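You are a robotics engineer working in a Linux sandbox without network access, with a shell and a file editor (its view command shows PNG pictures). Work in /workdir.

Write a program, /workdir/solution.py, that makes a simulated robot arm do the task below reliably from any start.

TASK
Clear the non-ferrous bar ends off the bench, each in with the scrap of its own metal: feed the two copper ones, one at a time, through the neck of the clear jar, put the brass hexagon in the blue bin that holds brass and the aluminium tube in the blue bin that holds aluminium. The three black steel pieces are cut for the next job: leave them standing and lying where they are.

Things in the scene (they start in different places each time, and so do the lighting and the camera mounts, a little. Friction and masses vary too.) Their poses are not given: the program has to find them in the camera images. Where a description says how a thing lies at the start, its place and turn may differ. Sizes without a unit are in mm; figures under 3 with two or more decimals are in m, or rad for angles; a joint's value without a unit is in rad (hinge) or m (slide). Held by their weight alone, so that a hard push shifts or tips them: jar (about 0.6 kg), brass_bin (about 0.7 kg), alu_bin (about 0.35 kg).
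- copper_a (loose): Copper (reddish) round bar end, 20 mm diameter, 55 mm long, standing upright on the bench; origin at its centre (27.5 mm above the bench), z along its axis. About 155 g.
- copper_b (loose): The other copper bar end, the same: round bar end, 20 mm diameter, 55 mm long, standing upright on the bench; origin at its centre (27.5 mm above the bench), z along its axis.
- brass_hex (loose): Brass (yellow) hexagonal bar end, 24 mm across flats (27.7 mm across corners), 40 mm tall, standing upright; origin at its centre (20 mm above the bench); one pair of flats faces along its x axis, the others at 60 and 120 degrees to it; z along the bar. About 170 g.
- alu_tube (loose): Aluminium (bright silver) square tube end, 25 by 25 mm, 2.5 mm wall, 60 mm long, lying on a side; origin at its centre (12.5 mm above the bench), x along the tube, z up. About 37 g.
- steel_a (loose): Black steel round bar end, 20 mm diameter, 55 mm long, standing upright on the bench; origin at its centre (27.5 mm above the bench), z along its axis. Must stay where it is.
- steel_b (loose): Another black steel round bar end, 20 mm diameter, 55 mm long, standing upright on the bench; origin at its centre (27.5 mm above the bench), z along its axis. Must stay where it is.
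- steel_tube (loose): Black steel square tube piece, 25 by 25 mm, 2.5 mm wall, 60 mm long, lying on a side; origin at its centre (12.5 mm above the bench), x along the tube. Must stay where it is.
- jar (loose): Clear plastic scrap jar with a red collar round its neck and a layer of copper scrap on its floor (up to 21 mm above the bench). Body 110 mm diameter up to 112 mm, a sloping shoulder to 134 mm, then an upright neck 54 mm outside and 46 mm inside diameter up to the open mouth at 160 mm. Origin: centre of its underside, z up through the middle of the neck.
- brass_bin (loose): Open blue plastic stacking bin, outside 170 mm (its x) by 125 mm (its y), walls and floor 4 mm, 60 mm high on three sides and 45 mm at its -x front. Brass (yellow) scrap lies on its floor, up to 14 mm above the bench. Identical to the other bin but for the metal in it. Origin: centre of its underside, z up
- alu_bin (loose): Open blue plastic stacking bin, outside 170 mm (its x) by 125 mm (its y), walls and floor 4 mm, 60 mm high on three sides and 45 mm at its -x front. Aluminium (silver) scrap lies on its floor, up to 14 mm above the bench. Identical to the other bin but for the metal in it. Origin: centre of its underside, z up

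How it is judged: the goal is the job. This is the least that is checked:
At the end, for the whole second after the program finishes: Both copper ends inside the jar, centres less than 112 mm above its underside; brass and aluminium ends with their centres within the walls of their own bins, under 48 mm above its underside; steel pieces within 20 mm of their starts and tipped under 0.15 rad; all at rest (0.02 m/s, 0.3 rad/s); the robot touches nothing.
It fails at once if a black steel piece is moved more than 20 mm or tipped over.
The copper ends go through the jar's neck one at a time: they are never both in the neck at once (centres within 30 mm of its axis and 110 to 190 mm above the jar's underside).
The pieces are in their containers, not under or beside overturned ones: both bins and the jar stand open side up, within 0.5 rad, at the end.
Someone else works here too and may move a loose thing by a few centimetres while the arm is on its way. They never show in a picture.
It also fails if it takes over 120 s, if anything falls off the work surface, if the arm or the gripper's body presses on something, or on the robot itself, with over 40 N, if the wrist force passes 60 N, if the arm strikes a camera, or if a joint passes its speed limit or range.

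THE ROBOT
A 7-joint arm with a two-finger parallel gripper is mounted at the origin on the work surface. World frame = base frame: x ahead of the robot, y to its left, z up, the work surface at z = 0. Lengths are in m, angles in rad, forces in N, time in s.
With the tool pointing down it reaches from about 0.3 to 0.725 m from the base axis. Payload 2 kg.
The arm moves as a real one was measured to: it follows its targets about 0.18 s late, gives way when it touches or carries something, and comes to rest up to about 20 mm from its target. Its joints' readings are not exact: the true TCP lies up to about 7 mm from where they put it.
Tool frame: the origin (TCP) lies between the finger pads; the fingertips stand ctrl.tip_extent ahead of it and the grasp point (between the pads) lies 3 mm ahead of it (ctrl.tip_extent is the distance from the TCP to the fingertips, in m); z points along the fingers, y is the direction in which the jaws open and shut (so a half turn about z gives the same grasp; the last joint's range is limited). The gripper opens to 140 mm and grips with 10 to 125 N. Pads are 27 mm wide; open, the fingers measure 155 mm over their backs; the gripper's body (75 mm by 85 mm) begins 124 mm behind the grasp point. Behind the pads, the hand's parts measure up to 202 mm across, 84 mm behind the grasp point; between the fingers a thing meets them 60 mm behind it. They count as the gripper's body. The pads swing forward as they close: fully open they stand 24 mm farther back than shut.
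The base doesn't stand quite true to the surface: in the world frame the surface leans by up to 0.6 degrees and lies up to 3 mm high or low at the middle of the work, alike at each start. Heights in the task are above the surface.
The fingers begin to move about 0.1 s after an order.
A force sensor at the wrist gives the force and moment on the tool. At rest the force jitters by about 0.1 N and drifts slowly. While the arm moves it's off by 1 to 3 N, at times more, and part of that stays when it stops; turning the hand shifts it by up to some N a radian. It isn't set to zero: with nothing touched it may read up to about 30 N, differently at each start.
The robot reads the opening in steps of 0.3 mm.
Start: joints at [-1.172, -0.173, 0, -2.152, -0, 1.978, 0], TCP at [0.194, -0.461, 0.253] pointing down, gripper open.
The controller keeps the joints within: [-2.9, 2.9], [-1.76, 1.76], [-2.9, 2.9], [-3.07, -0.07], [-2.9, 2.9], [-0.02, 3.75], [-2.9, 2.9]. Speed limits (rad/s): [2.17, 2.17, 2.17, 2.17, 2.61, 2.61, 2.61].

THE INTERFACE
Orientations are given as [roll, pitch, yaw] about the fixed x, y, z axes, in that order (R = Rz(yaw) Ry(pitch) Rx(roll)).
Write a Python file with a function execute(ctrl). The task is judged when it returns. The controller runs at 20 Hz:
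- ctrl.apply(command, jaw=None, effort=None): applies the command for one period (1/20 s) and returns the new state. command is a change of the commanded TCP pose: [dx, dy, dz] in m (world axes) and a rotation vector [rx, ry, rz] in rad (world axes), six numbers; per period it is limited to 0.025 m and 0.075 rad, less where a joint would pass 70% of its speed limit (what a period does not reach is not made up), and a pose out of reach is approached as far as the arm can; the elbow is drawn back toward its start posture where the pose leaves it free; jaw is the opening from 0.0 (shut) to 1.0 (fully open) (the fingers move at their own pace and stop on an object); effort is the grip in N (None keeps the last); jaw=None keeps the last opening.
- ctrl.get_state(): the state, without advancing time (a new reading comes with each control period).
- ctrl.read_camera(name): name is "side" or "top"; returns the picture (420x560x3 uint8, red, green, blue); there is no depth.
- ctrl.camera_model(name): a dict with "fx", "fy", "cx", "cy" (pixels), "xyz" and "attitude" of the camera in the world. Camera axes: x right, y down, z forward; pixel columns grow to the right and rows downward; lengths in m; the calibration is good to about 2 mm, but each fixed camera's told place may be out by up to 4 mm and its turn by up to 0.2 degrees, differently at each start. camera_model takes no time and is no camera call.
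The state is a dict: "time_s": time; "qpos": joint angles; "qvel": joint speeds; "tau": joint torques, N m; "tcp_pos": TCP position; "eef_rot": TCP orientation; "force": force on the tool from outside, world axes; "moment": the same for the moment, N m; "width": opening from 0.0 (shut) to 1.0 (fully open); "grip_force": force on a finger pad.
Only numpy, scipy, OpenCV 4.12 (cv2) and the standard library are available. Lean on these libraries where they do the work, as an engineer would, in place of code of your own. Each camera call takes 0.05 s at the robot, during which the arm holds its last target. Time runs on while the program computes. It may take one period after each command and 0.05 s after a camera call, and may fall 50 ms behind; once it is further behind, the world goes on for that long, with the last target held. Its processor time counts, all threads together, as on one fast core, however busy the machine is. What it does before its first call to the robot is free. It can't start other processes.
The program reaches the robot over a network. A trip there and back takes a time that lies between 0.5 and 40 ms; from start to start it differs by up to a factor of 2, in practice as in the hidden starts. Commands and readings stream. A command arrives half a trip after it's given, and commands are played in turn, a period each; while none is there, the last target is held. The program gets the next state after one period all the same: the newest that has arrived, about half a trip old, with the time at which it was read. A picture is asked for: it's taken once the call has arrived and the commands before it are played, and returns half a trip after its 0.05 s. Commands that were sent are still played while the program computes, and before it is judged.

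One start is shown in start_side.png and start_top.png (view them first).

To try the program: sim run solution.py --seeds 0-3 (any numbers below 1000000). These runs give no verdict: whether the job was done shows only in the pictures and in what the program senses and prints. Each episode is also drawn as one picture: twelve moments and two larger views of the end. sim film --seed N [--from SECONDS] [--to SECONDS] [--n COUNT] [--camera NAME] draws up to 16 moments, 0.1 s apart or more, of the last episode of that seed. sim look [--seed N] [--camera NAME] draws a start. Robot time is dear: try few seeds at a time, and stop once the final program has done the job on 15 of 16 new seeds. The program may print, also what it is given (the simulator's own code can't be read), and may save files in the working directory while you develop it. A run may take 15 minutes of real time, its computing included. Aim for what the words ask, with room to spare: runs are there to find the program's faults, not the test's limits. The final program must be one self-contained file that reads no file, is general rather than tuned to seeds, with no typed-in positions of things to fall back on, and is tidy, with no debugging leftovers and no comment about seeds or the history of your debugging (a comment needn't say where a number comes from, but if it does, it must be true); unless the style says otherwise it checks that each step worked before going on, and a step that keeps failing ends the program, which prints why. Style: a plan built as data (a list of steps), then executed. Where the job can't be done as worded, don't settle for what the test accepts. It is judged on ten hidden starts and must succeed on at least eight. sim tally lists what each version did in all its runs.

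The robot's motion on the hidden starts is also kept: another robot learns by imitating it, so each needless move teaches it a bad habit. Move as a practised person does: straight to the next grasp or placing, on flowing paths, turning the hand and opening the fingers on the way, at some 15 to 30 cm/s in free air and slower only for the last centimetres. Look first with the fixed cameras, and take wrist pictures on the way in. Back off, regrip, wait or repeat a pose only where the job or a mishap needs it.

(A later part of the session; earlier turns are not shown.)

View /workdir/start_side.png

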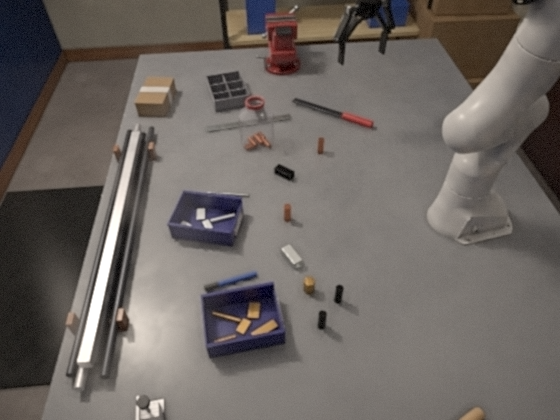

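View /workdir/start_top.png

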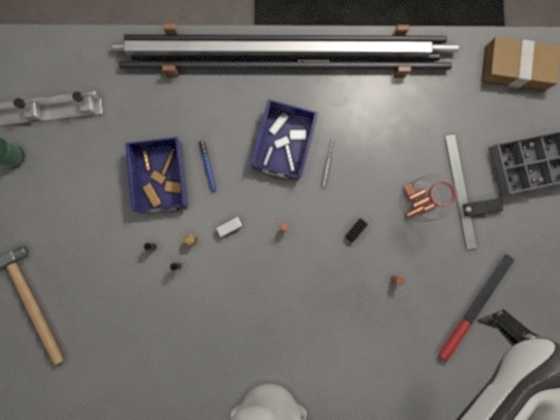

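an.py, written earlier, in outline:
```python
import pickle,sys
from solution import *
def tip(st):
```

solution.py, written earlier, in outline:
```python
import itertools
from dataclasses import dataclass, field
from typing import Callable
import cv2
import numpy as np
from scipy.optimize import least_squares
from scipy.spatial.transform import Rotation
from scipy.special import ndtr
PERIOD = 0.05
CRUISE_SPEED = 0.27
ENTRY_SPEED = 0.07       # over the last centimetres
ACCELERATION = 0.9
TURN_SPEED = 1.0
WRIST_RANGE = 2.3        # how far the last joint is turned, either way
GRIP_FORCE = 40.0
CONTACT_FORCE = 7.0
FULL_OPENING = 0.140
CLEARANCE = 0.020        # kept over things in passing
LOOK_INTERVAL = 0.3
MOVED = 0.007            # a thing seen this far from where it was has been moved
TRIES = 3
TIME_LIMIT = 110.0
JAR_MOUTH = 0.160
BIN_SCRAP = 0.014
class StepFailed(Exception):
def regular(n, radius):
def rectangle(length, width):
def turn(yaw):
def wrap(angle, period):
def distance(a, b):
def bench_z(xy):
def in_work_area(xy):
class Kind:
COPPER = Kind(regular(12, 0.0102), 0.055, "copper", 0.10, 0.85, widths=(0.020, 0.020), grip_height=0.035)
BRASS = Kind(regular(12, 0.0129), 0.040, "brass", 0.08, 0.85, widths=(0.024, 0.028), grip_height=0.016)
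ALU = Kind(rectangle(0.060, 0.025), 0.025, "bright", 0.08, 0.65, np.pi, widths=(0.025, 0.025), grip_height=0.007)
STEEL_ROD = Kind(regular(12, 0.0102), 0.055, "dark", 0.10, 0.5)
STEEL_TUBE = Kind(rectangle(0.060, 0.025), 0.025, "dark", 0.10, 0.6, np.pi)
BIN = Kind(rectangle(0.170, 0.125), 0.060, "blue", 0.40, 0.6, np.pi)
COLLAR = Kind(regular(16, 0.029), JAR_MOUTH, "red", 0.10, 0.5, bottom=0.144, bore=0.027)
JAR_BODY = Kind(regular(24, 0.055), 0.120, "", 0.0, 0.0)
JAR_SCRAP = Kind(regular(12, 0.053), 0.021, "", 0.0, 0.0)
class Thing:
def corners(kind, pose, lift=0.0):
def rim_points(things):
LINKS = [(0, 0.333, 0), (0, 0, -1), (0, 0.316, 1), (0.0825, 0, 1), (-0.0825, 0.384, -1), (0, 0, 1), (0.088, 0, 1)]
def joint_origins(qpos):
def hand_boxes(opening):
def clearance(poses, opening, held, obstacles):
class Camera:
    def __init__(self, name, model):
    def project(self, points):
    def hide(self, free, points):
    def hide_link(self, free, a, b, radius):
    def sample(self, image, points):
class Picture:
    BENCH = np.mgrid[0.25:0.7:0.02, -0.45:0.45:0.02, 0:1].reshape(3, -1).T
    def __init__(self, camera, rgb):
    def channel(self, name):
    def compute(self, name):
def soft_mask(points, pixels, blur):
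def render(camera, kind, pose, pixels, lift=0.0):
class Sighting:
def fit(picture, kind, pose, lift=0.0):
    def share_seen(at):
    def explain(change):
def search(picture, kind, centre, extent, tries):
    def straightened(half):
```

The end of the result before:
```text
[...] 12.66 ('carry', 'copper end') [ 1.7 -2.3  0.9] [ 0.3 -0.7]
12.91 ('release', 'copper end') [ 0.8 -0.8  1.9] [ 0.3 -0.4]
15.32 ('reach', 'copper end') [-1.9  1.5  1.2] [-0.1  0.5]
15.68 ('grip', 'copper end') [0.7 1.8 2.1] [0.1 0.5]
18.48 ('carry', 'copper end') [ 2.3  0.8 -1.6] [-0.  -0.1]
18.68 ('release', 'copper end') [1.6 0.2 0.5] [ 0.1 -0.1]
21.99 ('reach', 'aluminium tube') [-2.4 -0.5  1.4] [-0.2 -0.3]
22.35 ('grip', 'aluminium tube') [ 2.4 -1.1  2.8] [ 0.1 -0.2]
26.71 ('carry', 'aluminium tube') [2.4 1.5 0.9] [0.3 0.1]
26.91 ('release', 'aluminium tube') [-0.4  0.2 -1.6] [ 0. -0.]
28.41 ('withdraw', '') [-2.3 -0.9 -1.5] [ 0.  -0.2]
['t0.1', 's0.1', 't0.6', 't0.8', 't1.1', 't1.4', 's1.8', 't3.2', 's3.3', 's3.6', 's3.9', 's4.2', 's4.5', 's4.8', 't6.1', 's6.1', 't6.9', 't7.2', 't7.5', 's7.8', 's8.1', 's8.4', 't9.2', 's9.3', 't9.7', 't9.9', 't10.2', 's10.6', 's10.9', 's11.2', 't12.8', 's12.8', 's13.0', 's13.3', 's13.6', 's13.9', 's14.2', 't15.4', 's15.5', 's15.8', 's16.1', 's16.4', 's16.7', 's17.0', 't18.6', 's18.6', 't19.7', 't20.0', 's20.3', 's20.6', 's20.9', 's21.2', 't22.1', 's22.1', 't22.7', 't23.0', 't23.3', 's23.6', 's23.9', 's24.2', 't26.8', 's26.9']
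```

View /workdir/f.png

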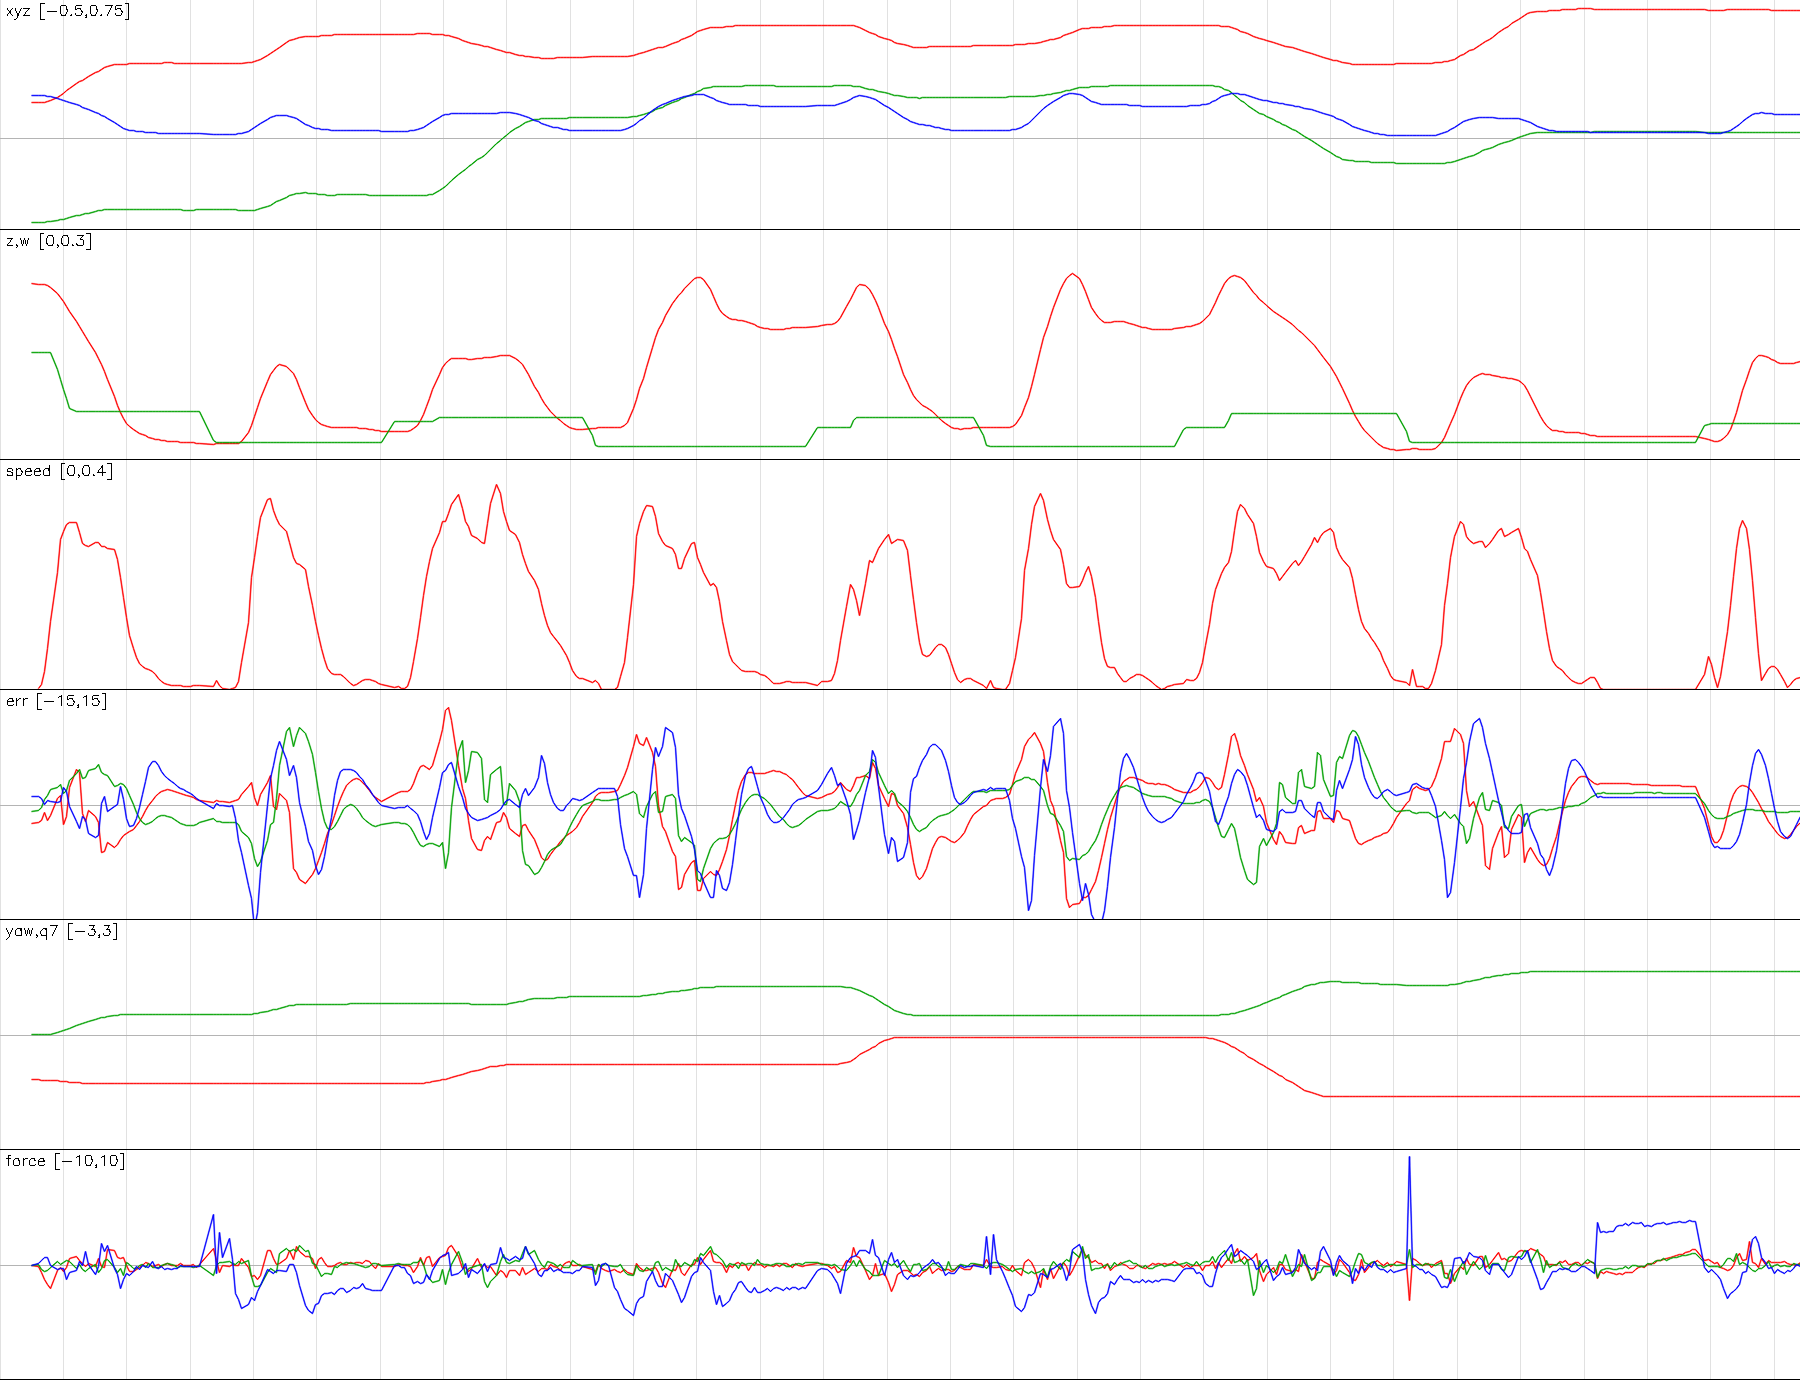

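```bash
cd /workdir; cat > ident.py <<'E'
import pickle,glob,sys
from solution import *
from an import canvas
np.set_printoptions(precision=4,suppress=True,linewidth=200)
def fk(q):
    p,R,O,Z=np.zeros(3),np.eye(3),[],[]
    for (a,d,al),th in zip(LINKS,q):
        p=p+a*R[:,0];c,s=np.cos(al*np.pi/2),np.sin(al*np.pi/2);C,S=np.cos(th),np.sin(th)
        R=R@np.array([[1,0,0],[0,c,-s],[0,s,c]])@np.array([[C,-S,0],[S,C,0],[0,0,1]]);p=p+d*R[:,2];O.append(p);Z.append(R[:,2])
    t=p+.329*R[:,2];Z=np.array(Z)
    return t,R,np.vstack([np.cross(Z,t-np.array(O)).T,Z.T])
Q0=np.array([-1.172,-.173,0,-2.152,0,1.978,0])
def load(f):
    x=pickle.load(open(f,'rb'))
    if len(x)==4:
        c=np.array([l[0] for l in x[1]]);c=np.diff(np.vstack([[.194,-.461,.253],c]),axis=0);y=np.diff([x[1][0][1]]+[l[1] for l in x[1]])
        return [l[2] for l in x[1]],np.c_[c,0*y,0*y,y]
    A=[e for e in x[1] if e[0]=='apply'];return [e[1] for e in A],np.array([e[2] for e in A])
def prep(f):
    S,D=load(f);q=Q0.copy();p,R,_=fk(q);QC=[]
    for s,d in zip(S,D):
        p=p+d[:3];R=Rotation.from_rotvec(d[3:]).as_matrix()@R
        for _ in range(3):
            t,r,J=fk(q);e=np.r_[p-t,Rotation.from_matrix(R@r.T).as_rotvec()];Ji=np.linalg.pinv(J)
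            q=q+Ji@e+(np.eye(7)-Ji@J)@(Q0-q)*G
        QC.append(q)
    return np.array([s['time_s'] for s in S]),np.array(QC),np.array([s['qpos'] for s in S]),np.array([s['qvel'] for s in S]),np.array([s['force'] for s in S])
G=0.0
if __name__=='__main__':
  for G in (0,.01,.03,.1,.3):
    t,qc,q,v,f=prep('data/r3.pkl');print(G,(q-np.column_stack([np.interp(t-.215,t,c) for c in qc.T])).std(0))
  G=.03
  t,qc,q,v,f=prep('data/r3.pkl');e=q-np.column_stack([np.interp(t-.215,t,c) for c in qc.T])
  cv2.imwrite('f.png',canvas([('j%d'%(j+1),t,[e[:,j],v[:,j]/20],-.04,.04) for j in range(7)],H=200))
E
python3 ident.py
```

View /workdir/f.png

```text
0 [0.2624 0.0857 0.2934 0.0551 0.2273 0.0523 0.133 ]
0.01 [0.2019 0.0495 0.2156 0.0513 0.1208 0.0353 0.0737]
0.03 [0.2401 0.0482 0.2487 0.0508 0.1167 0.0338 0.0732]
0.1 [0.2554 0.0477 0.2615 0.0504 0.1176 0.0327 0.0748]
0.3 [0.2578 0.0475 0.2635 0.0504 0.1177 0.0325 0.075 ]
```

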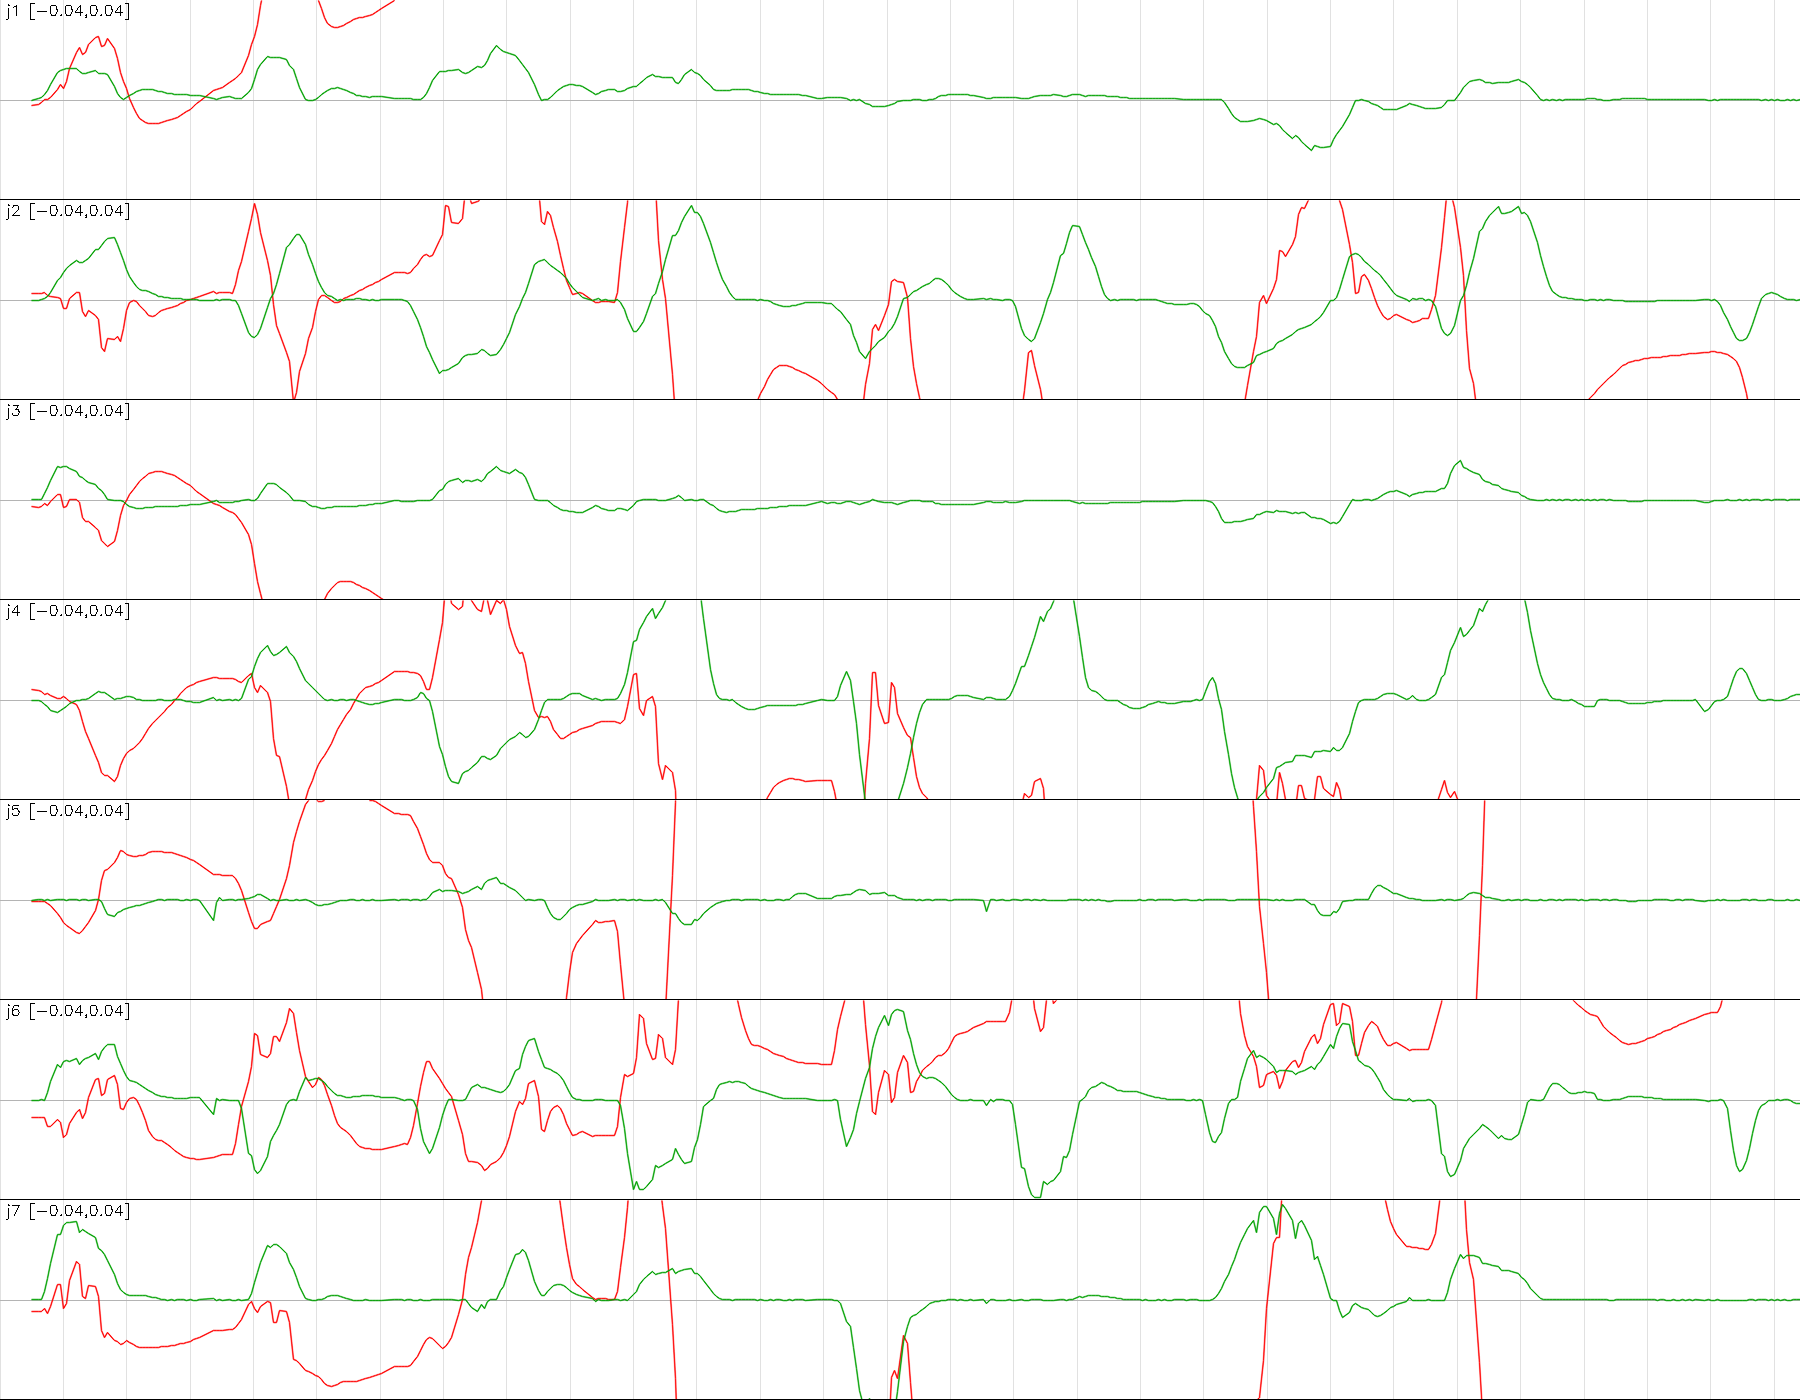

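```bash
cd /workdir; cat > ident2.py <<'E'
from ident import *
def prep2(f):
    S,D=load(f);p,R,_=fk(Q0);E=[];Js=[];C=[]
    for s,d in zip(S,D):
        p=p+d[:3];R=Rotation.from_rotvec(d[3:]).as_matrix()@R
        t,r,J=fk(s['qpos']);E.append(np.r_[t-p,Rotation.from_matrix(r@R.T).as_rotvec()]);Js.append(J)
    t=np.array([s['time_s'] for s in S]);return t,np.cumsum(D,0),np.array(E),np.array(Js),np.array([s['qpos'] for s in S]),np.array([s['qvel'] for s in S])
if __name__=='__main__':
  ser=[]
  for f in ('data/r3.pkl','data/r1.pkl',sorted(glob.glob('data/arm_*'))[-1]):
    t,C,E,J,q,v=prep2(f)
    e=E+C-np.column_stack([np.interp(t-.215,t,c) for c in C.T])
    ser+=[('pos',t,e.T[:3]*1e3,-30,30),('rot',t,e.T[3:],-.06,.06)]
  cv2.imwrite('f.png',canvas(ser,H=250))
E
python3 ident2.py
```

View /workdir/f.png

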